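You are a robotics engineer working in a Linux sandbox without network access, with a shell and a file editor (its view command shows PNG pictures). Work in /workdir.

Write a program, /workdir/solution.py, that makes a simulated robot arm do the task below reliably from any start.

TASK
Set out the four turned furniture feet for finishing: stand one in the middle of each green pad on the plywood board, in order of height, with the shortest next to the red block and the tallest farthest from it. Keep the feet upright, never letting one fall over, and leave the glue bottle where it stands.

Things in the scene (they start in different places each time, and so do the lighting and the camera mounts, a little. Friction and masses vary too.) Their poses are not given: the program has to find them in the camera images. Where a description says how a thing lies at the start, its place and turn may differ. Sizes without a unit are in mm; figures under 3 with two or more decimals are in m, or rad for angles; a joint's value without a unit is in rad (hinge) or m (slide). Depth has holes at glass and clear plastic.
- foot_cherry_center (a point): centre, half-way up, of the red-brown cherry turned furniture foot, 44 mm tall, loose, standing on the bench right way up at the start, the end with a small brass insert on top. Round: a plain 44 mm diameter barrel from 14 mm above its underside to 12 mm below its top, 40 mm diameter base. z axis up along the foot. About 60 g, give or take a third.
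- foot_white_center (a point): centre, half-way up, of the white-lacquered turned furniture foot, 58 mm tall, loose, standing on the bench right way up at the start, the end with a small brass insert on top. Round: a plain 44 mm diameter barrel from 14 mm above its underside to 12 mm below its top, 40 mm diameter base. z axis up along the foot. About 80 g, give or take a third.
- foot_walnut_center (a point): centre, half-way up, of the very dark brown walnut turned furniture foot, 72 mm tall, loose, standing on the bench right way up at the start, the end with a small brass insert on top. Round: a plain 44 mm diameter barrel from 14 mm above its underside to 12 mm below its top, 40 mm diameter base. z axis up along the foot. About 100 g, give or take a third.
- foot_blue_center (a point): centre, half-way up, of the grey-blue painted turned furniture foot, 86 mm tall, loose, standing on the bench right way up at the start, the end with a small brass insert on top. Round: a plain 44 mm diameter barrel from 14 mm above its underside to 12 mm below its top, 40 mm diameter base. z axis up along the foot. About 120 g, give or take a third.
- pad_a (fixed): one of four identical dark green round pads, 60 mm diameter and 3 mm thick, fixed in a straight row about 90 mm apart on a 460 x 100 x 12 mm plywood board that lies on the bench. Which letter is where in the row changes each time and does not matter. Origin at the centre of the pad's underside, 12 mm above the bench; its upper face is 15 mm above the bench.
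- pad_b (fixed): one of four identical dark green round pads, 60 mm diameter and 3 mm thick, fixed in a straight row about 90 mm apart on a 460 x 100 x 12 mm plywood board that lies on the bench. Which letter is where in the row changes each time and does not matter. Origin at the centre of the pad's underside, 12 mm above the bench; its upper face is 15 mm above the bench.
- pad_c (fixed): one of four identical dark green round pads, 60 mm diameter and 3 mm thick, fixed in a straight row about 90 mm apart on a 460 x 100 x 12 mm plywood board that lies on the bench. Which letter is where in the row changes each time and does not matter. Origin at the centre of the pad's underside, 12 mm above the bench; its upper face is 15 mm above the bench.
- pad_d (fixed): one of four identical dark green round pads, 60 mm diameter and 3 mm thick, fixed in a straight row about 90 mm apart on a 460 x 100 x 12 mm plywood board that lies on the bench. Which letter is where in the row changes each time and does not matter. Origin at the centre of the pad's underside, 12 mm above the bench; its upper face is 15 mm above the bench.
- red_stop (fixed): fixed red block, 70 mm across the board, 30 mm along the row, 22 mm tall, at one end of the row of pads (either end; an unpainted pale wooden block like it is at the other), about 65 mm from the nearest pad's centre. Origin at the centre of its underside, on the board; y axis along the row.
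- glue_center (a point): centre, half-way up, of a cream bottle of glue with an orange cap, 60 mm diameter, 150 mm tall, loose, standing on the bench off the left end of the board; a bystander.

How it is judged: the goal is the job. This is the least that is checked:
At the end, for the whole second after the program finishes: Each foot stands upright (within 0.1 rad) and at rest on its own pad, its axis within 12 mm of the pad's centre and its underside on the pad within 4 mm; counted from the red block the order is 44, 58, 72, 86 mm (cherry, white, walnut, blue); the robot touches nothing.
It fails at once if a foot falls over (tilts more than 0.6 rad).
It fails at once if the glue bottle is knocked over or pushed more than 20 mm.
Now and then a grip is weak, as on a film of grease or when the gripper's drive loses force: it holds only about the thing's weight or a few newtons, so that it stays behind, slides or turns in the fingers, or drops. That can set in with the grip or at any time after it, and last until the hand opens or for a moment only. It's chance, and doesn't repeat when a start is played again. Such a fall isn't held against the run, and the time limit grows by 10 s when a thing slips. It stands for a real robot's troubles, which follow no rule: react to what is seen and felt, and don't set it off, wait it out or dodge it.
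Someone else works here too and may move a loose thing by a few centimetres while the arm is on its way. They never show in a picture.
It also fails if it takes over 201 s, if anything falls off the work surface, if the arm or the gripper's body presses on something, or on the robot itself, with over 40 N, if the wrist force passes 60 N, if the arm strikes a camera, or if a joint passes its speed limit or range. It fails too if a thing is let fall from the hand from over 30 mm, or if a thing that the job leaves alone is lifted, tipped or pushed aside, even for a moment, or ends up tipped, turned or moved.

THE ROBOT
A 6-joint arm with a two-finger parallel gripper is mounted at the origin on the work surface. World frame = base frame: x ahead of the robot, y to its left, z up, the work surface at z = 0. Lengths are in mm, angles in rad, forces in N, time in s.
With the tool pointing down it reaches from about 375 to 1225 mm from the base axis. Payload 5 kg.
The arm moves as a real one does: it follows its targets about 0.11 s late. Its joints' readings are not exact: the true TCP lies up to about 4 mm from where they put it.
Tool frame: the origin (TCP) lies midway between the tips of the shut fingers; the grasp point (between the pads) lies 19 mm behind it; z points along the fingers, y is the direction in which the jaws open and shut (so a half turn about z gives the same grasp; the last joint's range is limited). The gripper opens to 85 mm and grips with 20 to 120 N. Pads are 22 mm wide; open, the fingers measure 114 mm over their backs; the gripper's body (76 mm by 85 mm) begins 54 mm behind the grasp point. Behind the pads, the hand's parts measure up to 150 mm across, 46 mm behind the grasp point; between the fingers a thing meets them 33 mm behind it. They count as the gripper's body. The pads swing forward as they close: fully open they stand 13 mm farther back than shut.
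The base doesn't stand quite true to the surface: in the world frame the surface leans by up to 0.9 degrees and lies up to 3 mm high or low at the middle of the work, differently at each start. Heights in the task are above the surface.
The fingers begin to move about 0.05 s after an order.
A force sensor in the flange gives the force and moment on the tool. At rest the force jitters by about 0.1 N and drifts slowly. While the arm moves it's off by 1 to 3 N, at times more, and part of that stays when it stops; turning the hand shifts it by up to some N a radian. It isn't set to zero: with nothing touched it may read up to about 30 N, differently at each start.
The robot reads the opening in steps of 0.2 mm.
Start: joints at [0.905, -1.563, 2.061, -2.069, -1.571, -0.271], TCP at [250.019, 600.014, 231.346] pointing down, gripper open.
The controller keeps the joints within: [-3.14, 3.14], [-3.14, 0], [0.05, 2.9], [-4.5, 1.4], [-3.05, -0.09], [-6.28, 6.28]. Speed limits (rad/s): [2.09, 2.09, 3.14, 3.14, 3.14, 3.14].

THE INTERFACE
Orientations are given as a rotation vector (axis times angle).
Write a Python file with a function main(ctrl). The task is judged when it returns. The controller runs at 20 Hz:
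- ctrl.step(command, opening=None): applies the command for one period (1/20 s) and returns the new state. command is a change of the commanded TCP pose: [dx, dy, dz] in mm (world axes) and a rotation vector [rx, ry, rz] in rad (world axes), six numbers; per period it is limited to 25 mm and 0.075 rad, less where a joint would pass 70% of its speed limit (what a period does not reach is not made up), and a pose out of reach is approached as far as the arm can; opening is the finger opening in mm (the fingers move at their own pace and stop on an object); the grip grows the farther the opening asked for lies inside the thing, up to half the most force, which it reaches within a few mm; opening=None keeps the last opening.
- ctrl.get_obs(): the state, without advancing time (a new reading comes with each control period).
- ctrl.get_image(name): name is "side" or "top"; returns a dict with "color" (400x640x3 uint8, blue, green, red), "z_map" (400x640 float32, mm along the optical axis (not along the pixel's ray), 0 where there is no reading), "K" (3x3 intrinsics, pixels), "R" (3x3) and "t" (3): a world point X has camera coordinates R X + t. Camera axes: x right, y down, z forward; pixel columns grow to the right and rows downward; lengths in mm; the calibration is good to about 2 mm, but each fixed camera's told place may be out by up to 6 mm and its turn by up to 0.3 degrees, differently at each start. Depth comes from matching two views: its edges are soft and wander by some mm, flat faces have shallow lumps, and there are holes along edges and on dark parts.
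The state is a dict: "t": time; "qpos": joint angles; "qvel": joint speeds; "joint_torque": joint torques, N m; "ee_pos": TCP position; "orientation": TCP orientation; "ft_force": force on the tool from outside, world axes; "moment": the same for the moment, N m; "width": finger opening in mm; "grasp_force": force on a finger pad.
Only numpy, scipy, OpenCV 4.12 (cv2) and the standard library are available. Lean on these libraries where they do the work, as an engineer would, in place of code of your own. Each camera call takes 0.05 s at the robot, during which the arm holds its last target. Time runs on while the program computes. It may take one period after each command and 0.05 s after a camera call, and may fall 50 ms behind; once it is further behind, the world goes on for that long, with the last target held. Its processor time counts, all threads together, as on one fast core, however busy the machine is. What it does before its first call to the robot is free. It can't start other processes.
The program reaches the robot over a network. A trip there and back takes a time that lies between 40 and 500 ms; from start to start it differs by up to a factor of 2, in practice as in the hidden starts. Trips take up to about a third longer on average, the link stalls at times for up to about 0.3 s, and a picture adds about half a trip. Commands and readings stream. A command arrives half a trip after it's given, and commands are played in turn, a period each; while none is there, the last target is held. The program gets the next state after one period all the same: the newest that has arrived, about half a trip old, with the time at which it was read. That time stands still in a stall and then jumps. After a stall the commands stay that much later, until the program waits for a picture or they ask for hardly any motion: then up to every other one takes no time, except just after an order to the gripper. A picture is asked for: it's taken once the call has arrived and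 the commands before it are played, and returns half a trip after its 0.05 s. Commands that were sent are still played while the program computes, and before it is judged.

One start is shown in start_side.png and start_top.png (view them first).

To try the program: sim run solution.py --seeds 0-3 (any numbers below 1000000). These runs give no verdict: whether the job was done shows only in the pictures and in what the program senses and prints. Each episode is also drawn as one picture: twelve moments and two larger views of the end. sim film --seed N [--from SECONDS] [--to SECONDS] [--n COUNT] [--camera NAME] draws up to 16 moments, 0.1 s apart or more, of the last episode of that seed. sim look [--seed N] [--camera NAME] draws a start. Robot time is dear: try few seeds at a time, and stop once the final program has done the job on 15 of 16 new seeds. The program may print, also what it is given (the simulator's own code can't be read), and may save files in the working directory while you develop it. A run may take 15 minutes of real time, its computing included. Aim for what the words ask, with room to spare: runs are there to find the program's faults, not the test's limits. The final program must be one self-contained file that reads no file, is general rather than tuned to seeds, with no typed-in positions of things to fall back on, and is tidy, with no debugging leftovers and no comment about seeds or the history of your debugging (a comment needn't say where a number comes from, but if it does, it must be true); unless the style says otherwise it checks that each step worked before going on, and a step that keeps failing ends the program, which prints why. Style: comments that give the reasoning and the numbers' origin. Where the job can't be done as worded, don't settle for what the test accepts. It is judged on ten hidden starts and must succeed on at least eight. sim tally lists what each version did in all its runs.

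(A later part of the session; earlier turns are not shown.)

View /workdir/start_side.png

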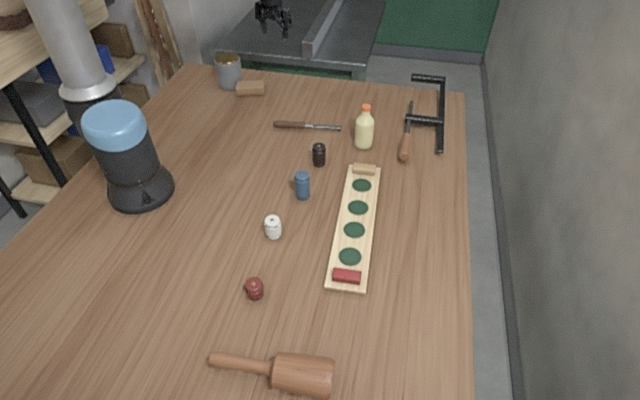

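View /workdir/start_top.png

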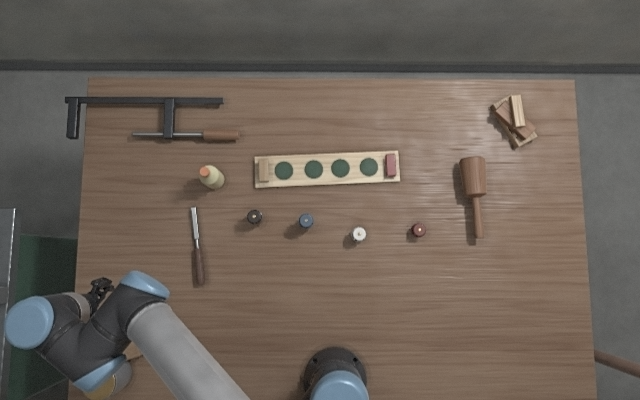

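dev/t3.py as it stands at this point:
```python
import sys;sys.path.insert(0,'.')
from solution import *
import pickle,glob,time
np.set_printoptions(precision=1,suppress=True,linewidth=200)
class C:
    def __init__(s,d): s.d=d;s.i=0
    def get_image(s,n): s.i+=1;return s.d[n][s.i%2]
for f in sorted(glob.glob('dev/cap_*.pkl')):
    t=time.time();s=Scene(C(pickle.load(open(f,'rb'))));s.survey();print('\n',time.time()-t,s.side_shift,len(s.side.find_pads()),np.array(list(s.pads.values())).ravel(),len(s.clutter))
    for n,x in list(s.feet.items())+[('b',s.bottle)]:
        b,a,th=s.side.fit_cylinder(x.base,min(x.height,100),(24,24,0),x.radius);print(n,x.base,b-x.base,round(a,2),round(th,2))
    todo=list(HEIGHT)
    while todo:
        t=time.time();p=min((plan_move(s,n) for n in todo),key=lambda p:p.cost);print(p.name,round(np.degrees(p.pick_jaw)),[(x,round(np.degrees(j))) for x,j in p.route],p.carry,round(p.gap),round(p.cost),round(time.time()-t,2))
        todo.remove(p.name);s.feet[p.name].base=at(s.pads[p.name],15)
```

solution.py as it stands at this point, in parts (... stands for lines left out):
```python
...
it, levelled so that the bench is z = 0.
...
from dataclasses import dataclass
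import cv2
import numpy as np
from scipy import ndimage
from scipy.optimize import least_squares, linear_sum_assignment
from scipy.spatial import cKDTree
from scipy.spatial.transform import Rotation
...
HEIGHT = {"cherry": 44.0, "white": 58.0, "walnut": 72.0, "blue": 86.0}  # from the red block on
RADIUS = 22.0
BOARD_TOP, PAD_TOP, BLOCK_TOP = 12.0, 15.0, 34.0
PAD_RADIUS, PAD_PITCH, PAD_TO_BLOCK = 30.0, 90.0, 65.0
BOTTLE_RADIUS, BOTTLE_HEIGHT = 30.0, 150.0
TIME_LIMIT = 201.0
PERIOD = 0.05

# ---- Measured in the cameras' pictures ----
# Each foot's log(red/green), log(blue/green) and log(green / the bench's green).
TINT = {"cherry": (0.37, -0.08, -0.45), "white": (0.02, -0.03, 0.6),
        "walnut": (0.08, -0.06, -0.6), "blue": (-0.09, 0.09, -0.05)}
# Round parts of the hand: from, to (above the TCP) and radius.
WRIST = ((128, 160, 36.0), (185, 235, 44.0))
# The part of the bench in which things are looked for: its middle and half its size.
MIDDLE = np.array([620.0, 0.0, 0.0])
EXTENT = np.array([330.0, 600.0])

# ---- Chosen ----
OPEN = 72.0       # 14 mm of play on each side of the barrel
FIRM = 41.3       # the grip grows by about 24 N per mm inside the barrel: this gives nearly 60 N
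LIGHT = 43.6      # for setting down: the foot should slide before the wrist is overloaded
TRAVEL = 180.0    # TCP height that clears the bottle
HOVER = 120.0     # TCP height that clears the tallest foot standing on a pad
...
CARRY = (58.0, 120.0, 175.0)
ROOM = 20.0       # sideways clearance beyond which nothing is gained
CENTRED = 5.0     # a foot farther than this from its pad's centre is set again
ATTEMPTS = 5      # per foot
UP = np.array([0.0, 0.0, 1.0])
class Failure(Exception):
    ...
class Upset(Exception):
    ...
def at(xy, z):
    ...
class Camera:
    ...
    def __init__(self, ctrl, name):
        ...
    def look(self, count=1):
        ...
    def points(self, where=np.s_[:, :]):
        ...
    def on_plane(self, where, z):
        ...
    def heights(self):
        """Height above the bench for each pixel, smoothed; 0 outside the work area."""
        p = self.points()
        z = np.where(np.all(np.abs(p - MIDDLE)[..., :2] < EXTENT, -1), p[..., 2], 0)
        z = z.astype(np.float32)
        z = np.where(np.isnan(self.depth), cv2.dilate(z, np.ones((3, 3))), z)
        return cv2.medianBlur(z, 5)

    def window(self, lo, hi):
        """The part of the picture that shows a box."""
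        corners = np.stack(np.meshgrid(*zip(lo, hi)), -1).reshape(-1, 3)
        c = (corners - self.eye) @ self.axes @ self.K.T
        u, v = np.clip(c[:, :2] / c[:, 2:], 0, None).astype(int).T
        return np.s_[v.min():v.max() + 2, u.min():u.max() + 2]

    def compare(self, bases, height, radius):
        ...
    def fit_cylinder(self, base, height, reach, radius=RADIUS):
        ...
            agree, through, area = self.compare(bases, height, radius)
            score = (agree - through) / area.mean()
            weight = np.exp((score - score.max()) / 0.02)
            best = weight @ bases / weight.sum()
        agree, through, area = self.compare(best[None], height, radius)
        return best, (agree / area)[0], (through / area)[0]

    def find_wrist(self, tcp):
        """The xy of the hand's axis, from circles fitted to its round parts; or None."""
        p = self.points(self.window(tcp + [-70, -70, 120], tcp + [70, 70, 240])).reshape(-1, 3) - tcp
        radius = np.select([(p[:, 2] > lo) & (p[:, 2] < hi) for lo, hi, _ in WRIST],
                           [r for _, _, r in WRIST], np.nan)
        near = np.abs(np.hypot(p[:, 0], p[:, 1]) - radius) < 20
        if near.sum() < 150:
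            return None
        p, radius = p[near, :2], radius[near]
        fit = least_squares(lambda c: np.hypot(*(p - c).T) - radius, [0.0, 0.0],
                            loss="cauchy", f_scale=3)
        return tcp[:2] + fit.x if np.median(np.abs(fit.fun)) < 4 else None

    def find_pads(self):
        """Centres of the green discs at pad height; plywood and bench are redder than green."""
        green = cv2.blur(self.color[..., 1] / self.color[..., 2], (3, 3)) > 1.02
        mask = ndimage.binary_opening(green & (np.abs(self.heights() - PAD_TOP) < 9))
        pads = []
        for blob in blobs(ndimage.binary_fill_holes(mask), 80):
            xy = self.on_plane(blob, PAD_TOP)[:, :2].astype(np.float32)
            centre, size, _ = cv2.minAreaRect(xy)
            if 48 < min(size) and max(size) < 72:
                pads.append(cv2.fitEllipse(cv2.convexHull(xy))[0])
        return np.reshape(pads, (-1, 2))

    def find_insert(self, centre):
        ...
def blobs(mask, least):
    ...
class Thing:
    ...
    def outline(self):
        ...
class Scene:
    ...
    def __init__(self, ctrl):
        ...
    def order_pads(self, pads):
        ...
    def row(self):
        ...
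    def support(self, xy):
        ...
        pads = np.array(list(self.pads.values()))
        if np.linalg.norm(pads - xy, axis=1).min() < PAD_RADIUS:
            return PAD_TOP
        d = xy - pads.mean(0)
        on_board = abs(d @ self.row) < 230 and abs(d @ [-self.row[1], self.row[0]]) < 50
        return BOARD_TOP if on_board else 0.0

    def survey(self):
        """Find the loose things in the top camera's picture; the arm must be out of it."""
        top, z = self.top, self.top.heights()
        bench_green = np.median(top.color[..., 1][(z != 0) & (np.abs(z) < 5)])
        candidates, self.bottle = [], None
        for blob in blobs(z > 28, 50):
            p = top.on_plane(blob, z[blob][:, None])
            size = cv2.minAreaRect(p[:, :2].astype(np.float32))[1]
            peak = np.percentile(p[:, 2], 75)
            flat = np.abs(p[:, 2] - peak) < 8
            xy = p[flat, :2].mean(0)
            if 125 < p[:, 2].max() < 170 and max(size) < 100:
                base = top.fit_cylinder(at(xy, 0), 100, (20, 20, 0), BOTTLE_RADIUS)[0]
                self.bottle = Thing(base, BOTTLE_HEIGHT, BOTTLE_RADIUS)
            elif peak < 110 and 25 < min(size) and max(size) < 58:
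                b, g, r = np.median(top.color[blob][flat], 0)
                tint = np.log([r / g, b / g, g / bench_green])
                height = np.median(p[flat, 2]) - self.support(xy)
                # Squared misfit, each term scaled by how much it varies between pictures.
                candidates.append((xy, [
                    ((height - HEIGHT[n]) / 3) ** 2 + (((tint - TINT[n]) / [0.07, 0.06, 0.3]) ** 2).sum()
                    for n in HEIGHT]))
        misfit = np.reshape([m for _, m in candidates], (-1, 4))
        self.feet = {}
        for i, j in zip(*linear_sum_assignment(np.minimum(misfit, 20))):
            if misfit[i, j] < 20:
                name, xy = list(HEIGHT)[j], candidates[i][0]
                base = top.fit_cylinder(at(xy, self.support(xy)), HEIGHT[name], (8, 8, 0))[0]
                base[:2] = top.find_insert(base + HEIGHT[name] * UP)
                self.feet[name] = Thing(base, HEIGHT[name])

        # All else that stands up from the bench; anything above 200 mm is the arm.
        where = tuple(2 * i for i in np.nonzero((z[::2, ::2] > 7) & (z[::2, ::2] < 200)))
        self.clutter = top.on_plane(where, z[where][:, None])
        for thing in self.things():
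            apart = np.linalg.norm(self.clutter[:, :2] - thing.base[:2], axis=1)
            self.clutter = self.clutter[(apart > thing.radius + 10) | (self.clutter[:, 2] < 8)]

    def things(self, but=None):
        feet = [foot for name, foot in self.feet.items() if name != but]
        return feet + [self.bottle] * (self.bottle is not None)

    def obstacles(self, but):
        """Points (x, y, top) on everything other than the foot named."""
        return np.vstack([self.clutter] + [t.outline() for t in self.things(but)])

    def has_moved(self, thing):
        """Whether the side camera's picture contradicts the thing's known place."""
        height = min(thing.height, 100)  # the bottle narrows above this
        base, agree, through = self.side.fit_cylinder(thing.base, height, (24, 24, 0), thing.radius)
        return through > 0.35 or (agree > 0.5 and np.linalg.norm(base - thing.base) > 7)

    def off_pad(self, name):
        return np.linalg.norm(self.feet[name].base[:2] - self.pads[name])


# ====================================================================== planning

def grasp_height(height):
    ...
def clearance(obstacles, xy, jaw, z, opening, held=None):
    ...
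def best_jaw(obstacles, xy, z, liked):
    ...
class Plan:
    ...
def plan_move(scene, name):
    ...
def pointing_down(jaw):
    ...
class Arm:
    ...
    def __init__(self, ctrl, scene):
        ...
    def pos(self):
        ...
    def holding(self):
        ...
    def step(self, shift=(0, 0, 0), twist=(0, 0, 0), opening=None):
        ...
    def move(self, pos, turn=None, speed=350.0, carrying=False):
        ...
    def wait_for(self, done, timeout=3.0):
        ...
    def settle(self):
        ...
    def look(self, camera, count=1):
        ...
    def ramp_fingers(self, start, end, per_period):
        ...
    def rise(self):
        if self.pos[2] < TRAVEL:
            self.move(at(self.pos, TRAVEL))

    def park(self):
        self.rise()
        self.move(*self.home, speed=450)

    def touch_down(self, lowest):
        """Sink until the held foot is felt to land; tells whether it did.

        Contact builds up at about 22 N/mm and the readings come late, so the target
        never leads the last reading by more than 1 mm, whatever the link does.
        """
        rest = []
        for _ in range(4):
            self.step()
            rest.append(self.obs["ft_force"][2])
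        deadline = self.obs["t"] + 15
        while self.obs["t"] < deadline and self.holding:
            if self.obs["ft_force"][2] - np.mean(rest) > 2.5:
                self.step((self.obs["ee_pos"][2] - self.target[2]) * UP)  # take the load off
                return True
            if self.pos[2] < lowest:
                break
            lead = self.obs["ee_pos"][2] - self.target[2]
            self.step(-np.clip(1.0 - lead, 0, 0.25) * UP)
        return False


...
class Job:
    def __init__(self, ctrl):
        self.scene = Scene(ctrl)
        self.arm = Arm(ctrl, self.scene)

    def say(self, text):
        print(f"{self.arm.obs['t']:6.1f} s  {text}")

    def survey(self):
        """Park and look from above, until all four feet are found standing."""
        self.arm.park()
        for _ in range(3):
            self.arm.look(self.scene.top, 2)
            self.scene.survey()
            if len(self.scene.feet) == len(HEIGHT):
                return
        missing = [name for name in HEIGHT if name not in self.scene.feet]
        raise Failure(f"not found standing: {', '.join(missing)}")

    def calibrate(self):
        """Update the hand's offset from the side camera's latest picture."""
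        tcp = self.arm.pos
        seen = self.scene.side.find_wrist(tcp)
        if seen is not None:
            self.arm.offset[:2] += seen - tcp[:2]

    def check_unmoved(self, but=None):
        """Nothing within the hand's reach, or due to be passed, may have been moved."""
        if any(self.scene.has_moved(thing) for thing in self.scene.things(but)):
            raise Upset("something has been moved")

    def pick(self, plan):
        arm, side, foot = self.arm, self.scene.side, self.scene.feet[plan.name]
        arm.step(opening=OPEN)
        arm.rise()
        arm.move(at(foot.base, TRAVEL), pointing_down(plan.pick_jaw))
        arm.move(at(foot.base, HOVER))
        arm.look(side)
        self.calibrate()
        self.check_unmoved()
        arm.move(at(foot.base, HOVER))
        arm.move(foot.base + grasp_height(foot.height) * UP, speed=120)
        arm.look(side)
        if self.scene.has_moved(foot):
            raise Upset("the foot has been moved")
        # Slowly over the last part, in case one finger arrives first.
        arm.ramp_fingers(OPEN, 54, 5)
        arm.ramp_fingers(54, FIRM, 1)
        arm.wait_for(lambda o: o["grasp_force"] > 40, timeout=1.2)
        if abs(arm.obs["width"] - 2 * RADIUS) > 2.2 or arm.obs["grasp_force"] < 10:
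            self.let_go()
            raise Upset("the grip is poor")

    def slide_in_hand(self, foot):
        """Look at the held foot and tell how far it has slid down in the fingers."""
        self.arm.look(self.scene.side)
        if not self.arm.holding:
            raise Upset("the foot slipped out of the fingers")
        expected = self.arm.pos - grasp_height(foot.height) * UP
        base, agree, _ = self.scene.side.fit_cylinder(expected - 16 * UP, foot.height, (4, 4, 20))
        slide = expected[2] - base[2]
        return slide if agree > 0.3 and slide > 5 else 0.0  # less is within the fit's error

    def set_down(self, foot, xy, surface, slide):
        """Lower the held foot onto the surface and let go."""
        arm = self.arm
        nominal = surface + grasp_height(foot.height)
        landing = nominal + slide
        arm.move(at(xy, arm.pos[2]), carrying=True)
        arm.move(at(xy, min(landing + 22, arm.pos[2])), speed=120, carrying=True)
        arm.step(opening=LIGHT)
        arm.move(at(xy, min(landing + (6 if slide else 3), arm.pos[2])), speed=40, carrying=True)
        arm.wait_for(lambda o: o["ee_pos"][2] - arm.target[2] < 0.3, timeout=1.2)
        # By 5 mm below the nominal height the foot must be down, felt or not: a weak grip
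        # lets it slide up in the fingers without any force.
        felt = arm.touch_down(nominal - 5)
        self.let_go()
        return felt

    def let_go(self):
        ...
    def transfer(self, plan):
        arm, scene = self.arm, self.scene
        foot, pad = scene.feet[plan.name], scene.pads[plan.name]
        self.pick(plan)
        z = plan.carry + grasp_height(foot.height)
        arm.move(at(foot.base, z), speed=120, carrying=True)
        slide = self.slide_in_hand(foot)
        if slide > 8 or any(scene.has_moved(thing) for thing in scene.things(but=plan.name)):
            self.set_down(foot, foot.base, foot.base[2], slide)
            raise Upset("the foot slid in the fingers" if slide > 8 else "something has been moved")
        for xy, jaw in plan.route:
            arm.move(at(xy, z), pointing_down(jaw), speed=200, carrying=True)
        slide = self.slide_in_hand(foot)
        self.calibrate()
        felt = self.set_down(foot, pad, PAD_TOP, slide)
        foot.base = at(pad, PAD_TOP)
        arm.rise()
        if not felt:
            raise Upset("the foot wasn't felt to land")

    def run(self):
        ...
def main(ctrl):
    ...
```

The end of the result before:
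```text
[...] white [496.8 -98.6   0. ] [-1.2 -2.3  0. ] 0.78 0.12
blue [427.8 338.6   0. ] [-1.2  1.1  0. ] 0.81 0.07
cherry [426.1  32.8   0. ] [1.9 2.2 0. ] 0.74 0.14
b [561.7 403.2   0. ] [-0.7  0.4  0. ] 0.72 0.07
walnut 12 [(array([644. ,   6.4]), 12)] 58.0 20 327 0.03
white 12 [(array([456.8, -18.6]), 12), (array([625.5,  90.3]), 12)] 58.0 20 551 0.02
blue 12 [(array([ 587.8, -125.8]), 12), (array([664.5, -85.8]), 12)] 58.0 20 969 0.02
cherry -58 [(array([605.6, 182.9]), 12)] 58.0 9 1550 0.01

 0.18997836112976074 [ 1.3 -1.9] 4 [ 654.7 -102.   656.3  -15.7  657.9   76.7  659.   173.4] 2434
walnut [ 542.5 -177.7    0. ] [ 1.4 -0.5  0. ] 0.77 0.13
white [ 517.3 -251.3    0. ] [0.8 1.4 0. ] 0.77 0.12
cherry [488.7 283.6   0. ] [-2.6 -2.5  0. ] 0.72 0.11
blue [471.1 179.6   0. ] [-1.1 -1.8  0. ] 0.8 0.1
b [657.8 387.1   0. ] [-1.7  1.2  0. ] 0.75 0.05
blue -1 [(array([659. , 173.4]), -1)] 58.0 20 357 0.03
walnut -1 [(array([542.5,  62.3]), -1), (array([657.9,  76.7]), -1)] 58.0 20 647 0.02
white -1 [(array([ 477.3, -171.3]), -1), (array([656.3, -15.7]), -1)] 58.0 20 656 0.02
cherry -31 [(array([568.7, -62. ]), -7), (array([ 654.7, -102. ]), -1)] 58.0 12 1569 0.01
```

```bash
cd /workdir; cat > dev/t4.py <<'E'
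import sys;sys.path.insert(0,'.')
from solution import *
import pickle,glob
class C:
    def __init__(s,d): s.d=d;s.i=0
    def get_image(s,n): s.i+=1;return s.d[n][s.i%2]
a=[];b=[]
for f in sorted(glob.glob('dev/cap_*.pkl')):
    s=Scene(C(pickle.load(open(f,'rb'))));s.survey()
    g=cv2.blur(s.side.color[...,1]/s.side.color[...,2],(3,3))[140:310,310:410]
    a.append(cv2.resize(cv2.applyColorMap(np.clip((g-.8)*600,0,255).astype(np.uint8),cv2.COLORMAP_TURBO),None,fx=3,fy=3))
    im=np.zeros((700,1200,3),np.uint8)
    for x,y,z in s.clutter: cv2.circle(im,(int(600-y),int(950-x)),3,(255,255,255) if z>10 else (0,0,255),-1)
    b.append(cv2.resize(im,(600,350),interpolation=cv2.INTER_AREA))
cv2.imwrite('dev/a.png',np.vstack([np.hstack(a),np.hstack(b[:3]),np.hstack(b[3:])]))
E
python3 dev/t4.py
```

View /workdir/dev/a.png

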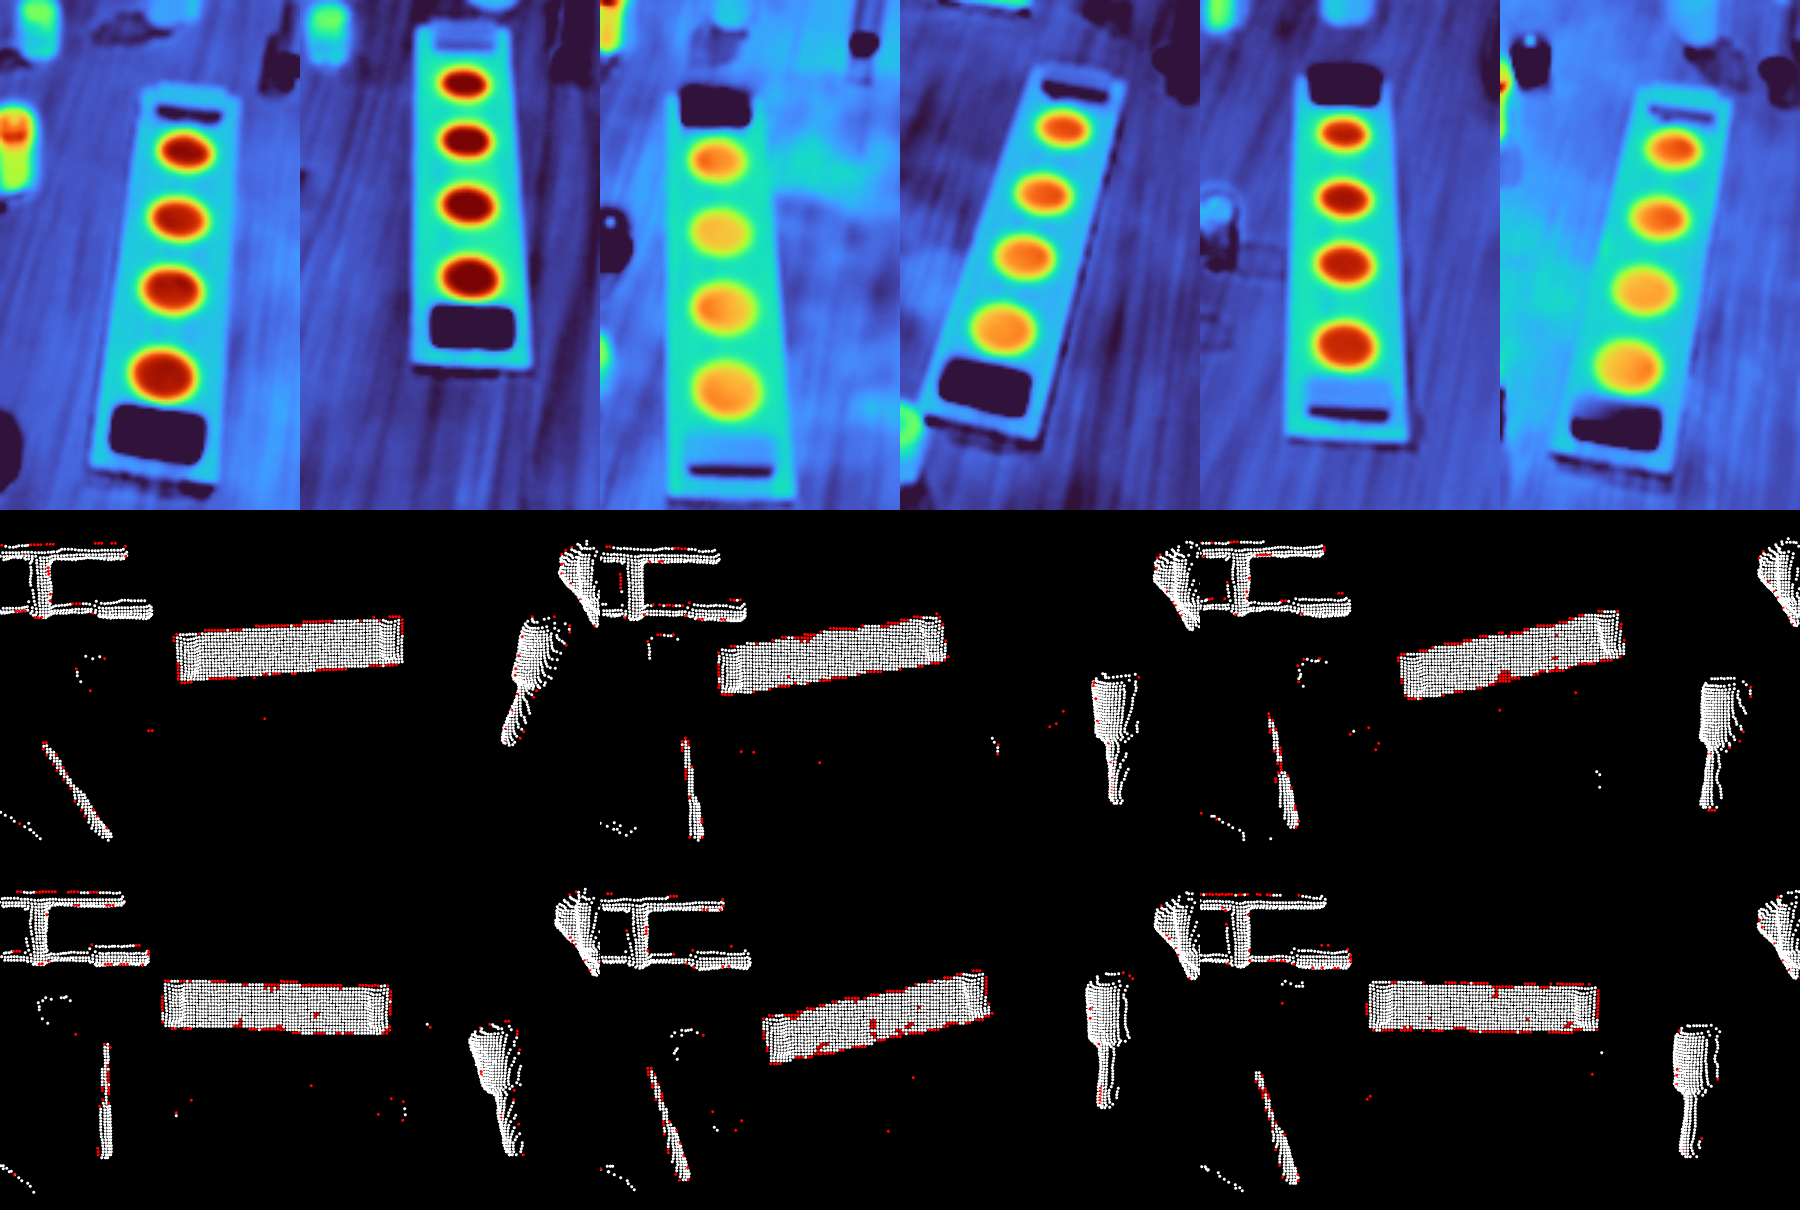

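```bash
cd /workdir; python3 - <<'E'
s=open('solution.py').read()
def rep(a,b):
    global s
    assert s.count(a)==1,a
    s=s.replace(a,b)
rep('''        """Centres of the green discs at pad height; plywood and bench are redder than green."""
        green = cv2.blur(self.color[..., 1] / self.color[..., 2], (3, 3)) > 1.02
        mask = ndimage.binary_opening(green & (np.abs(self.heights() - PAD_TOP) < 9))
''','''        """Centres of the discs at pad height that are greener than the plywood."""
        green = cv2.blur(self.color[..., 1] / self.color[..., 2], (3, 3))
        board = np.abs(self.heights() - PAD_TOP) < 9
        # Measured green/red: pads lie 0.13 (in glare) to 0.3 above the plywood.
        plywood = np.median(green[ndimage.binary_erosion(board, iterations=3)])
        mask = ndimage.binary_opening(board & (green > plywood + 0.07))
''')
rep('''            centre, size, _ = cv2.minAreaRect(xy)
            if 48 < min(size) and max(size) < 72:
''','''            size = cv2.minAreaRect(xy)[1]
            if 42 < min(size) and max(size) < 80:
''')
rep('''        candidates, self.bottle = [], None
''','''        candidates, self.bottle = [], None
        known = np.zeros(z.shape, bool)
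''')
rep('''BOTTLE_HEIGHT, BOTTLE_RADIUS)
''','''BOTTLE_HEIGHT, BOTTLE_RADIUS)
                known[blob] = True
''')
rep("candidates.append((xy, [","candidates.append((xy, blob, [")
rep("[m for _, m in candidates]","[c[2] for c in candidates]")
rep("name, xy = list(HEIGHT)[j], candidates[i][0]","name, (xy, blob, _) = list(HEIGHT)[j], candidates[i]\n                known[blob] = True")
a=s.index("        where = tuple(2 * i");b=s.index("    def things(")
s=s[:a]+'''        rest = (z > 7) & (z < 200) & ~ndimage.binary_dilation(known, iterations=4)
        where = tuple(2 * i for i in np.nonzero(rest[::2, ::2]))
        self.clutter = top.on_plane(where, z[where][:, None])

'''+s[b:]
open('solution.py','w').write(s)
E
python3 dev/t3.py | grep -v '\] \['
cat > dev/mk.py <<'E'
# builds dev/run.py = solution + logging hooks
import sys
s=open('/workdir/solution.py').read()+open('/workdir/dev/hooks.py').read()
for f in sys.argv[1:]: s+=open(f).read()
open('/workdir/dev/run.py','w').write(s)
E
cat > dev/hooks.py <<'E'

np.set_printoptions(precision=1,suppress=True,linewidth=200)
import pickle,time
_LOG=[]
def _wrap(c,n,f):
    o=getattr(c,n)
    def w(self,*a,**k):
        r=o(self,*a,**k);f(self,a,r);return r
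    setattr(c,n,w)
_wrap(Job,'calibrate',lambda s,a,r:print('   off',s.arm.offset[:2]))
_wrap(Camera,'find_wrist',lambda s,a,r:r is None and print('   NO WRIST'))
_wrap(Scene,'survey',lambda s,a,r:print('   survey',{n:str(f.base) for n,f in s.feet.items()},s.bottle is not None))
def _sl(s,a,r):
    e=s.arm.pos-grasp_height(a[0].height)*UP;b,ag,th=s.scene.side.fit_cylinder(e-16*UP,a[0].height,(4,4,20));print('   slide',round(r,1),b-e,round(ag,2),round(th,2),round(s.arm.obs['grasp_force']))
_wrap(Job,'slide_in_hand',_sl)
_wrap(Arm,'touch_down',lambda s,a,r:print('   touch',r,'above nominal',round(s.pos[2]-a[0]-5,1),'grip',round(s.obs['grasp_force']),'t',s.obs['t']))
def _hm(s,a,r):
    if r: b,ag,th=s.side.fit_cylinder(a[0].base,min(a[0].height,100),(24,24,0),a[0].radius);print('   MOVED',a[0].height,b-a[0].base,round(ag,2),round(th,2))
_wrap(Scene,'has_moved',_hm)
E
python3 dev/mk.py; sim run dev/run.py --seeds 0-3
```

```text

 0.381441593170166 [-2.8 -3.9] 4 [ 685.  -113.7  677.7  -20.7  669.9   65.8  662.7  157.6] 2418
blue 5 [(array([662.7, 157.6]), 5)] 58.0 20 357 0.04
cherry 5 [(array([ 685. , -113.7]), 5)] 58.0 20 381 0.04
walnut 5 [(array([669.9,  65.8]), 5)] 58.0 20 491 0.03
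white 5 [(array([559.5,  19.3]), 5), (array([677.7, -20.7]), 5)] 58.0 20 676 0.02

 0.3962430953979492 [-7.2 11.7] 4 [682.5   3.5 668.7  93.6 653.8 182.  639.3 268.8] 2349
blue 9 [(array([639.3, 268.8]), 9)] 58.0 20 420 0.05
white 9 [(array([567.9, 133.6]), 9), (array([668.7,  93.6]), 9)] 58.0 20 568 0.04
cherry 9 [(array([682.5,   3.5]), 9)] 58.0 20 598 0.03
walnut 9 [(array([546.2, 116.7]), 9), (array([653.8, 182. ]), 9)] 58.0 20 673 0.01

 0.2964181900024414 [-2.7 -3.5] 4 [ 632.6  108.4  651.5   17.9  670.4  -69.1  687.6 -152.5] 2385
cherry -58 [(array([632.6, 108.4]), 12)] 58.0 20 397 0.05
white 12 [(array([570.5, -51.7]), 12), (array([651.5,  17.9]), 12)] 58.0 20 488 0.04
walnut 12 [(array([670.4, -69.1]), 12)] 58.0 20 450 0.03
blue 12 [(array([ 565.2, -112.5]), 12), (array([ 687.6, -152.5]), 12)] 58.0 20 789 0.02

 0.31209874153137207 [ 6.6 -1.4] 4 [652.2 -82.9 655.5   3.5 658.6  88.1 661.5 185.6] 2485
cherry -2 [(array([652.2, -82.9]), -2)] 58.0 20 365 0.04
blue -2 [(array([661.5, 185.6]), -2)] 58.0 20 380 0.03
walnut -2 [(array([563.7,  62. ]), -2), (array([658.6,  88.1]), -2)] 58.0 20 614 0.02
white -2 [(array([516.5, -69.2]), -2), (array([655.5,   3.5]), -2)] 58.0 20 658 0.01

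 0.2868332862854004 [1.6 5.2] 4 [605.3 182.6 625.6  90.4 644.2   6.4 664.9 -86.2] 2382
walnut 13 [(array([644.2,   6.4]), 13)] 58.0 20 290 0.05
cherry 13 [(array([605.3, 182.6]), 13)] 58.0 20 420 0.04
white 13 [(array([536.8,  21.4]), 13), (array([625.6,  90.4]), 13)] 58.0 20 499 0.03
blue 13 [(array([547.8, -46.2]), 13), (array([664.9, -86.2]), 13)] 58.0 20 805 0.02

 0.28597426414489746 [ 1.4 -1.9] 4 [ 654.8 -101.8  656.   -15.4  657.7   76.6  659.4  173.8] 2422
blue -1 [(array([659.4, 173.8]), -1)] 58.0 20 358 0.05
walnut -1 [(array([542.5,  22.3]), -1), (array([657.7,  76.6]), -1)] 58.0 20 598 0.04
white -1 [(array([557.3, -51.3]), -1), (array([656. , -15.4]), -1)] 58.0 20 567 0.03
cherry -1 [(array([568.7, -61.8]), -1), (array([ 654.8, -101.8]), -1)] 58.0 20 710 0.02
seed 0: ran (77.53 s, 0.05 s of it while the program computed)
  peaks (forces smoothed over 0.04 s; joint_speed as a share of its limit): {'wrist_N': 14.33, 'joint_speed': 0.4}
  printed:
       survey {'white': '[ 596.5 -229.2    0. ]', 'cherry': '[509.1   0.7   0. ]', 'walnut': '[ 443.7 -178.     0. ]', 'blue': '[439.8 214.8   0. ]'} True
       off [4.1 0.8]
       slide 0.0 [-1.3  2.  -0.7] 0.73 0.12 55
       slide 0.0 [ 0.6  1.2 -1.5] 0.78 0.09 55
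       off [4.9 1. ]
       touch True above nominal 1.0 grip 9 t 17.3917
      19.1 s  cherry: set down
       off [3.6 1.5]
       slide 0.0 [-0.7  2.2  0.3] 0.72 0.1 61
       slide 0.0 [-1.5  2.4 -1.6] 0.75 0.12 61
       off [3.2 0.7]
       touch True above nominal 1.2 grip 12 t 33.0583
      34.7 s  blue: set down
       off [4.7 0.7]
       slide 0.0 [-0.9 -0.3  0.7] 0.7 0.08 61
       slide 0.0 [-2.3  0.8 -2.2] 0.78 0.1 61
       off [1.8 0.9]
       touch True above nominal 0.5 grip 12 t 50.5917
      52.3 s  walnut: set down
       off [4.9 0.3]
       slide 0.0 [-0.2  1.2 -0. ] 0.69 0.04 61
       slide 0.0 [-1.5  2.  -0.3] 0.75 0.09 61
       off [4.4 1.6]
       touch True above nominal -0.2 grip 12 t 67.6917
      69.4 s  white: set down
       survey {'walnut': '[658.4  88.   15. ]', 'white': '[654.9   1.4  15. ]', 'cherry': '[649.1 -82.7  15. ]'} True
       survey {'walnut': '[658.6  88.1  15. ]', 'white': '[654.9   1.5  15. ]', 'cherry': '[649.1 -82.7  15. ]'} True
       survey {'walnut': '[658.5  88.1  15. ]', 'white': '[654.9   1.5  15. ]', 'cherry': '[649.  -82.6  15. ]'} True
    stopped: not found standing: blue
seed 1: ran (71.52 s, 0.05 s of it while the program computed)
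  peaks (forces smoothed over 0.04 s; joint_speed as a share of its limit): {'wrist_N': 12.13, 'joint_speed': 0.36}
  printed:
       survey {'cherry': '[ 538.8 -295.8    0. ]', 'white': '[487.9 300.1   0. ]', 'walnut': '[ 466.2 -163.3    0. ]', 'blue': '[442.  131.8   0. ]'} True
       off [-6.   8.6]
       slide 0.0 [ 0.2 -0.4  0.4] 0.79 0.05 61
       slide 0.0 [-1.2  1.4 -3. ] 0.77 0.1 61
       off [-7.3  8.6]
       touch True above nominal 0.9 grip 11 t 15.425
      17.0 s  blue: set down
       off [-6.7  9. ]
       slide 0.0 [-1.6  2.6 -1.4] 0.75 0.11 61
       slide 0.0 [-0.5  3.7 -2. ] 0.73 0.13 61
       off [-7.5  9.4]
       touch True above nominal 1.0 grip 11 t 30.1833
      31.8 s  white: set down
       off [-5.3 10.3]
       slide 0.0 [1.2 4.9 0.4] 0.63 0.02 55
       slide 0.0 [-3.7  1.9 -0.4] 0.78 0.07 55
       off [-7.1  9.4]
       touch True above nominal 0.2 grip 9 t 46.8083
      48.5 s  cherry: set down
       off [-5.6 10. ]
       slide 0.0 [-0.7  2.1  0.4] 0.73 0.05 61
       slide 0.0 [-3.  -0.7 -0.6] 0.8 0.05 61
       off [-7.5  8.7]
       touch True above nominal 0.6 grip 11 t 63.025
      64.5 s  walnut: set down
       survey {'cherry': '[680.6   5.5  15. ]', 'white': '[668.7  93.2  15. ]', 'walnut': '[652.9 182.7  15. ]'} True
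       survey {'cherry': '[680.6   5.5  15. ]', 'white': '[668.6  93.2  15. ]', 'walnut': '[652.9 182.9  15. ]'} True
       survey {'cherry': '[680.4   5.4  15. ]', 'white': '[668.7  93.2  15. ]', 'walnut': '[652.9 182.9  15. ]', 'blue': '[636.1 267.5  15. ]'} True
      70.1 s  done; mm from the pads' centres: cherry 2.8, white 0.4, walnut 1.2, blue 3.4
seed 2: ran (89.83 s, 0.05 s of it while the program computed)
  peaks (forces smoothed over 0.04 s; joint_speed as a share of its limit): {'wrist_N': 13.35, 'joint_speed': 0.45}; upsets: ['foot_cherry was moved 19 mm at 5.3 s']
  printed:
       survey {'white': '[ 570.5 -171.7    0. ]', 'cherry': '[554.6 -19.4   0. ]', 'blue': '[485.2 266.2   0. ]', 'walnut': '[ 407.1 -167.3    0. ]'} True
       off [3.1 0.9]
       MOVED 44.0 [17.2 -8.9  0. ] 0.73 0.13
       6.7 s  cherry: something has been moved
       survey {'white': '[ 570.5 -171.6    0. ]', 'cherry': '[571.3 -28.6   0. ]', 'blue': '[485.2 266.3   0. ]', 'walnut': '[ 407.1 -167.5    0. ]'} True
       off [3.3 0.6]
       slide 0.0 [-0.8  5.1  3.7] 0.09 0.12 53
       slide 0.0 [ 0.   4.8 -1.4] 0.72 0.15 52
       off [3.1 0.8]
       touch True above nominal -0.0 grip 8 t 28.05
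      29.9 s  cherry: set down
       off [3.7 0.9]
       slide 0.0 [0.8 4.1 0.3] 0.76 0.06 59
       slide 0.0 [-1.7  3.7  0.1] 0.77 0.07 59
       off [2.8 0.3]
       touch True above nominal -0.2 grip 11 t 44.4917
      46.2 s  white: set down
       off [4.3 0.4]
       slide 0.0 [ 1.4 -0.1 -0.5] 0.74 0.09 59
       slide 0.0 [-2.5 -1.1 -2.6] 0.77 0.11 59
       off [3.1 0.4]
       touch True above nominal -0.3 grip 11 t 61.2333
      62.9 s  walnut: set down
       off [ 1.3 -1.2]
       slide 0.0 [ 0.3  2.2 -1.6] 0.75 0.11 59
       slide 0.0 [ 2.1  3.5 -1.3] 0.77 0.07 59
       off [3.  0.2]
       touch True above nominal 0.3 grip 11 t 79.55
      81.2 s  blue: set down
       survey {'walnut': '[670.2 -69.8  15. ]', 'white': '[651.6  17.8  15. ]', 'cherry': '[632.6 110.8  15. ]'} True
       survey {'walnut': '[670.3 -70.   15. ]', 'white': '[651.7  17.8  15. ]', 'cherry': '[632.4 110.8  15. ]'} True
       survey {'walnut': '[670.3 -69.9  15. ]', 'white': '[651.6  17.7  15. ]', 'cherry': '[632.5 110.8  15. ]'} True
    stopped: not found standing: blue
seed 3: ran (30.85 s)
  peaks (forces smoothed over 0.04 s; joint_speed as a share of its limit): {'wrist_N': 13.34, 'joint_speed': 0.49}; upsets: ['foot_cherry was moved 25 mm at 19.8 s']
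  printed:
       survey {'cherry': '[ 568.6 -221.7    0. ]', 'blue': '[508.4  86.    0. ]', 'white': '[479.5 291.6   0. ]', 'walnut': '[ 444.1 -114.6    0. ]'} True
       off [-0.3 -2.1]
       slide 0.0 [-1.4 -0.2 -1.3] 0.75 0.12 60
       slide 0.0 [-0.8  0.2 -2.9] 0.8 0.07 60
       off [-0.8 -2.7]
       touch True above nominal 0.7 grip 11 t 16.6583
      18.3 s  blue: set down
       off [-0.4 -1.6]
       MOVED 44.0 [-13.6  20.7   0. ] 0.77 0.12
      21.7 s  cherry: something has been moved
       survey {'cherry': '[ 556.  -200.2    0. ]', 'white': '[479.3 291.6   0. ]', 'walnut': '[ 444.1 -114.8    0. ]'} True
       survey {'cherry': '[ 556.  -200.3    0. ]', 'white': '[479.5 291.6   0. ]', 'walnut': '[ 444.1 -114.8    0. ]'} True
       survey {'cherry': '[ 556.1 -200.1    0. ]', 'white': '[479.5 291.7   0. ]', 'walnut': '[ 444.2 -114.7    0. ]'} True
    stopped: not found standing: blue
seed 0 drawn, picture: /workdir/pics/film_14_0.png
seed 1 drawn, picture: /workdir/pics/film_14_1.png
seed 2 drawn, picture: /workdir/pics/film_14_2.png
seed 3 drawn, picture: /workdir/pics/film_14_3.png
4 run
```

```bash
cd /workdir; mkdir -p dev/sv; cat >> dev/hooks.py <<'E'
_ID=time.time_ns()%10**9
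def _save(s,a,r):
    import types
    pickle.dump(dict(top={k:v for k,v in vars(s.top).items() if k not in('ctrl','rays')},pads=s.pads,feet={n:f.base for n,f in s.feet.items()}),open(f'/workdir/dev/sv/{_ID}_{len(_LOG)}.pkl','wb'));_LOG.append(1)
    if len(_LOG)==1:print('   id',_ID)
_wrap(Scene,'survey',_save)
E
python3 dev/mk.py; sim run dev/run.py --seeds 3 | tail -3
cat > dev/t5.py <<'E'
import sys;sys.path.insert(0,'.')
from solution import *
import pickle,glob
np.set_printoptions(precision=2,suppress=True,linewidth=200)
def load(f):
    d=pickle.load(open(f,'rb'));top=Camera.__new__(Camera);top.__dict__.update(d['top'])
    v,u=np.indices(top.depth.shape);top.rays=np.stack([u,v,np.ones_like(u)],-1)@np.linalg.inv(top.K).T@top.axes.T
    s=Scene.__new__(Scene);s.top=top;s.pads=d['pads'];return s
if __name__=='__main__':
  for f in sorted(glob.glob(sys.argv[1])):
    s=load(f);top=s.top;z=top.heights();print(f)
    bg=np.median(top.color[..., 1][(z != 0) & (np.abs(z) < 5)])
    for blob in blobs(z>28,50):
        p = top.on_plane(blob, z[blob][:, None]);peak = np.percentile(p[:, 2], 75);flat = np.abs(p[:, 2] - peak) < 8
        b,g,r=np.median(top.color[blob][flat],0)
        sz=np.array(cv2.minAreaRect(p[:, :2].astype(np.float32))[1])
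        if sz.max()<110:print(p[flat].mean(0),p[:,2].max(),sz,np.array(cv2.minAreaRect(p[flat, :2].astype(np.float32))[1]),np.log([r/g,b/g,g/bg]))
E
python3 dev/t5.py 'dev/sv/*_[01].pkl'
```

View /workdir/pics/film_14_2.png

```text
      90.5 s  done; mm from the pads' centres: cherry 1.1, white 0.7, walnut 1.1, blue 0.3
seed 3 drawn, picture: /workdir/pics/film_15_3.png
1 run
dev/sv/750275206_0.pkl
[ 686.23 -178.22   32.44] 35.237701416015625 [67.58 25.14] [67.58 25.14] [ 0.56 -0.02 -0.36]
[656.18 218.25  32.72] 35.73554992675781 [67.57 24.6 ] [67.57 24.6 ] [ 0.1  -0.15  0.57]
[606.98 386.4  113.81] 150.6873321533203 [79.98 60.53] [31.32 41.92] [ 0.1 -0.2  0.1]
[ 565.69 -221.36   41.  ] 44.31534957885742 [34.95 32.78] [32.55 29.05] [ 0.36 -0.09 -0.39]
[503.85  86.75  83.64] 86.63997650146484 [43.48 47.64] [34.66 33.22] [-0.09  0.08  0.  ]
[479.83 288.92  56.39] 59.44590759277344 [37.1  38.68] [30.33 27.86] [ 0.01 -0.03  0.68]
[ 440.78 -113.89   68.12] 70.70279693603516 [40.36 45.43] [33.55 32.43] [ 0.09 -0.06 -0.54]
[295.54 582.96 561.09] 572.1998901367188 [31.5  12.98] [31.44  9.5 ] [-0.18  0.12  0.34]
dev/sv/750275206_1.pkl
[ 686.24 -177.38   32.21] 35.05337142944336 [64.37 26.97] [64.37 26.97] [ 0.55 -0.03 -0.35]
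[656.88 154.65  98.  ] 100.99092864990234 [58.19 48.32] [31.55 32.87] [-0.09  0.07  0.06]
[657.85 218.51  31.82] 34.954959869384766 [66.59 27.02] [66.59 27.02] [ 0.1  -0.14  0.56]
[607.44 389.63 114.15] 151.10499572753906 [88.93 63.78] [44.73 37.18] [ 0.06 -0.2   0.18]
[ 554.46 -201.85   42.04] 45.31108474731445 [40.14 34.67] [36.67 32.81] [ 0.37 -0.09 -0.4 ]
[479.09 289.48  55.46] 58.568092346191406 [39.83 40.59] [30.89 29.72] [ 0.01 -0.03  0.68]
[ 440.15 -115.12   68.58] 71.62586212158203 [43.31 43.24] [35.78 31.94] [ 0.09 -0.07 -0.55]
[293.69 580.9  561.1 ] 569.8605346679688 [11.03 27.55] [27.4  6.5] [-0.2   0.12  0.28]
```

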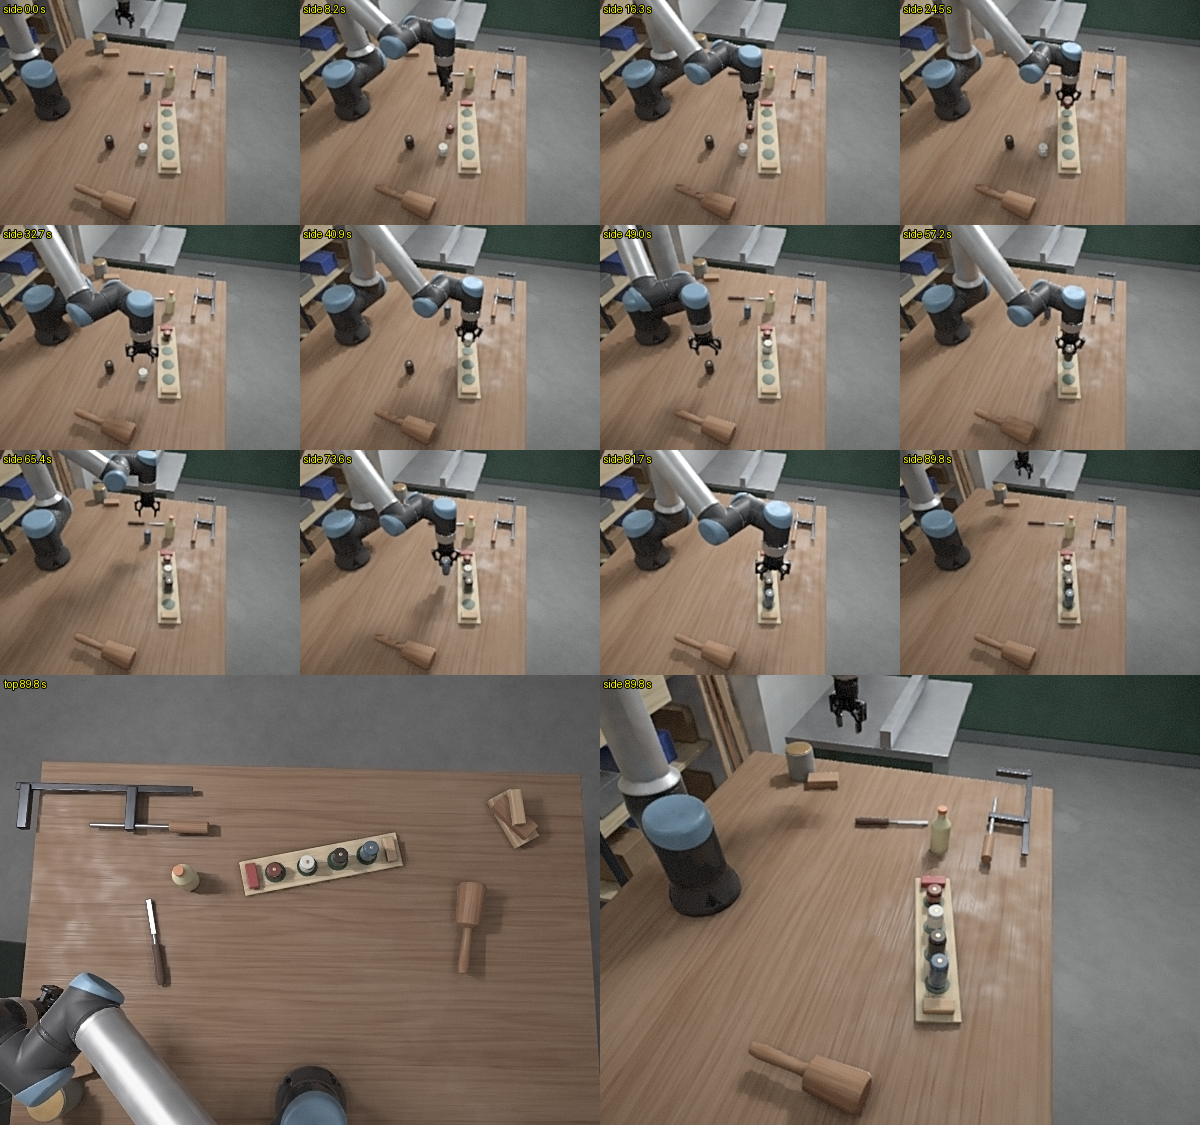

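```bash
cd /workdir; python3 - <<'E'
s=open('solution.py').read()
def rep(a,b):
    global s
    assert s.count(a)==1,a
    s=s.replace(a,b)
a=s.index("    def survey(self):\n        \"\"\"Find the loose");b=s.index("    def things(")
s=s[:a]+'''    def survey(self):
        """Find the loose things in the top camera's picture; the arm must be out of it."""
        z = self.top.heights()
        self.feet, self.bottle = self.find_feet(z), self.find_bottle(z)
        # Clutter is all else that stands up from the bench; above 200 mm it is the arm.
        known = np.zeros(z.shape, np.uint8)
        for thing in self.things():
            rim = thing.outline()
            uv = self.top.project(np.vstack([rim, rim - thing.height * UP]))
            cv2.fillConvexPoly(known, cv2.convexHull(np.rint(uv).astype(np.int32)), 1)
        rest = (z > 7) & (z < 200) & ~ndimage.binary_dilation(known, iterations=4)
        where = tuple(2 * i for i in np.nonzero(rest[::2, ::2]))
        self.clutter = self.top.on_plane(where, z[where][:, None])

    def find_feet(self, z):
        """Standing feet are small raised plateaus; height and colour tell which is which."""
        top = self.top
        bench_green = np.median(top.color[..., 1][(z != 0) & (np.abs(z) < 5)])
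        level = (z > 36) & (z < 110) & (ndimage.morphological_gradient(z, size=3) < 9)
        places, misfit = [], []
        for blob in blobs(ndimage.binary_opening(level), 20):
            p = top.on_plane(blob, z[blob][:, None])
            if max(cv2.minAreaRect(p[:, :2].astype(np.float32))[1]) > 48:
                continue
            xy = p[:, :2].mean(0)
            b, g, r = np.median(top.color[blob], 0)
            tint = np.log([r / g, b / g, g / bench_green])
            height = np.median(p[:, 2]) - self.support(xy)
            places.append(xy)
            # Squared, each term scaled by how much it varies between pictures.
            misfit.append([((height - HEIGHT[name]) / 4) ** 2
                           + (((tint - TINT[name]) / [0.07, 0.06, 0.3]) ** 2).sum()
                           for name in HEIGHT])
        misfit, feet = np.reshape(misfit, (-1, len(HEIGHT))), {}
        for i, j in zip(*linear_sum_assignment(np.minimum(misfit, 20))):
            if misfit[i, j] < 20:
                name, xy = list(HEIGHT)[j], places[i]
                base = top.fit_cylinder(at(xy, self.support(xy)), HEIGHT[name], (8, 8, 0))[0]
                base[:2] = top.find_insert(base + HEIGHT[name] * UP)
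                feet[name] = Thing(base, HEIGHT[name])
        return feet

    def find_bottle(self, z):
        """Only the bottle's neck reaches between the tallest foot and the arm."""
        for blob in blobs(z > 115, 15):
            p = self.top.on_plane(blob, z[blob][:, None])
            if abs(p[:, 2].max() - BOTTLE_HEIGHT) < 20:
                guess = at(p.mean(0), 0)
                base = self.top.fit_cylinder(guess, SHOULDER, (16, 16, 0), BOTTLE_RADIUS)[0]
                return Thing(base, BOTTLE_HEIGHT, BOTTLE_RADIUS)
        return None

'''+s[b:]
rep('''    def window(self, lo, hi):''','''    def project(self, points):
        c = (points - self.eye) @ self.axes @ self.K.T
        return c[:, :2] / c[:, 2:]

    def window(self, lo, hi):''')
rep('''        c = (corners - self.eye) @ self.axes @ self.K.T
        u, v = np.clip(c[:, :2] / c[:, 2:], 0, None)''','''        u, v = np.clip(self.project(corners), 0, None)''')
rep('''        height = min(thing.height, 100)  # the bottle narrows above this
''','''        height = min(thing.height, SHOULDER)
''')
rep("# The part of the bench in","SHOULDER = 100.0  # the bottle narrows above this\n# The part of the bench in")
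open('solution.py','w').write(s)
E
python3 dev/t3.py | grep  '\] \['
cat > dev/t6.py <<'E'
import sys;sys.path.insert(0,'dev')
from t5 import *
for f in sorted(glob.glob(sys.argv[1])):
    s=load(f);s.survey();print(f,{n:str(x.base.round(1)) for n,x in s.feet.items()},s.bottle is not None)
E
python3 dev/t6.py 'dev/sv/*'
```

```text
cherry [ 568.6 -221.7    0. ] [-1.7 -2.1  0. ] 0.76 0.13
blue [508.4  86.    0. ] [-2.6 -0.9  0. ] 0.78 0.13
white [479.5 291.6   0. ] [1.6 3.  0. ] 0.74 0.15
walnut [ 444.1 -114.6    0. ] [-1.3  0.2  0. ] 0.8 0.1
b [609. 390.   0.] [2.7 2.2 0. ] 0.73 0.07
cherry [ 538.8 -295.8    0. ] [-0.5  2.1  0. ] 0.76 0.12
white [487.9 300.1   0. ] [-2.7  1.3  0. ] 0.71 0.16
walnut [ 466.2 -163.3    0. ] [1.1 0.9 0. ] 0.78 0.12
blue [442.  131.8   0. ] [1.3 0.  0. ] 0.78 0.12
b [646.9 445.2   0. ] [ 2.2 -0.6  0. ] 0.74 0.07
white [ 570.5 -171.7    0. ] [0.5 2.6 0. ] 0.77 0.13
cherry [554.6 -19.4   0. ] [2.1 0.3 0. ] 0.7 0.17
blue [485.2 266.2   0. ] [-1.8  0.4  0. ] 0.74 0.14
walnut [ 407.1 -167.3    0. ] [ 0.5 -0.4  0. ] 0.78 0.12
b [605.1 352.3   0. ] [1.4 2.4 0. ] 0.75 0.05
white [ 596.5 -229.2    0. ] [-0.2 -0.4  0. ] 0.77 0.12
cherry [509.1   0.7   0. ] [-0.5 -0.5  0. ] 0.77 0.11
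walnut [ 443.7 -178.     0. ] [ 1.3 -1.5  0. ] 0.81 0.1
blue [439.8 214.8   0. ] [-0.5  0.7  0. ] 0.72 0.15
b [628.  460.2   0. ] [-1.   0.5  0. ] 0.74 0.05
walnut [521.1  -4.3   0. ] [ 1.5 -0.1  0. ] 0.79 0.12
white [496.8 -98.6   0. ] [-1.1 -2.4  0. ] 0.78 0.12
blue [427.8 338.6   0. ] [-1.1  1.   0. ] 0.81 0.07
cherry [426.1  32.8   0. ] [1.9 2.2 0. ] 0.74 0.14
b [561.5 403.3   0. ] [-0.4  0.3  0. ] 0.72 0.07
walnut [ 542.5 -177.7    0. ] [ 1.7 -0.5  0. ] 0.77 0.13
white [ 517.3 -251.3    0. ] [0.8 1.4 0. ] 0.77 0.12
cherry [488.7 283.6   0. ] [-2.4 -2.4  0. ] 0.72 0.11
blue [471.1 179.6   0. ] [-0.9 -1.8  0. ] 0.8 0.1
b [657.9 387.1   0. ] [-1.6  1.2  0. ] 0.75 0.05
dev/sv/750275206_0.pkl {'cherry': '[ 568.6 -221.7    0. ]', 'blue': '[508.4  86.    0. ]', 'white': '[479.5 291.6   0. ]', 'walnut': '[ 444.1 -114.6    0. ]'} True
dev/sv/750275206_1.pkl {'blue': '[662.4 157.7  15. ]', 'cherry': '[ 556.  -200.2    0. ]', 'white': '[479.4 291.7   0. ]', 'walnut': '[ 444.3 -114.8    0. ]'} True
dev/sv/750275206_2.pkl {'blue': '[662.5 157.8  15. ]', 'cherry': '[ 556.  -200.2    0. ]', 'white': '[479.5 291.6   0. ]', 'walnut': '[ 444.  -114.8    0. ]'} True
dev/sv/750275206_3.pkl {'blue': '[662.5 157.8  15. ]', 'cherry': '[ 556.  -200.2    0. ]', 'white': '[479.5 291.6   0. ]', 'walnut': '[ 444.3 -114.8    0. ]'} True
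dev/sv/750275206_4.pkl {'cherry': '[ 685.8 -113.    15. ]', 'walnut': '[670.2  66.9  15. ]', 'white': '[677.  -20.7  15. ]', 'blue': '[662.4 157.7  15. ]'} True
```

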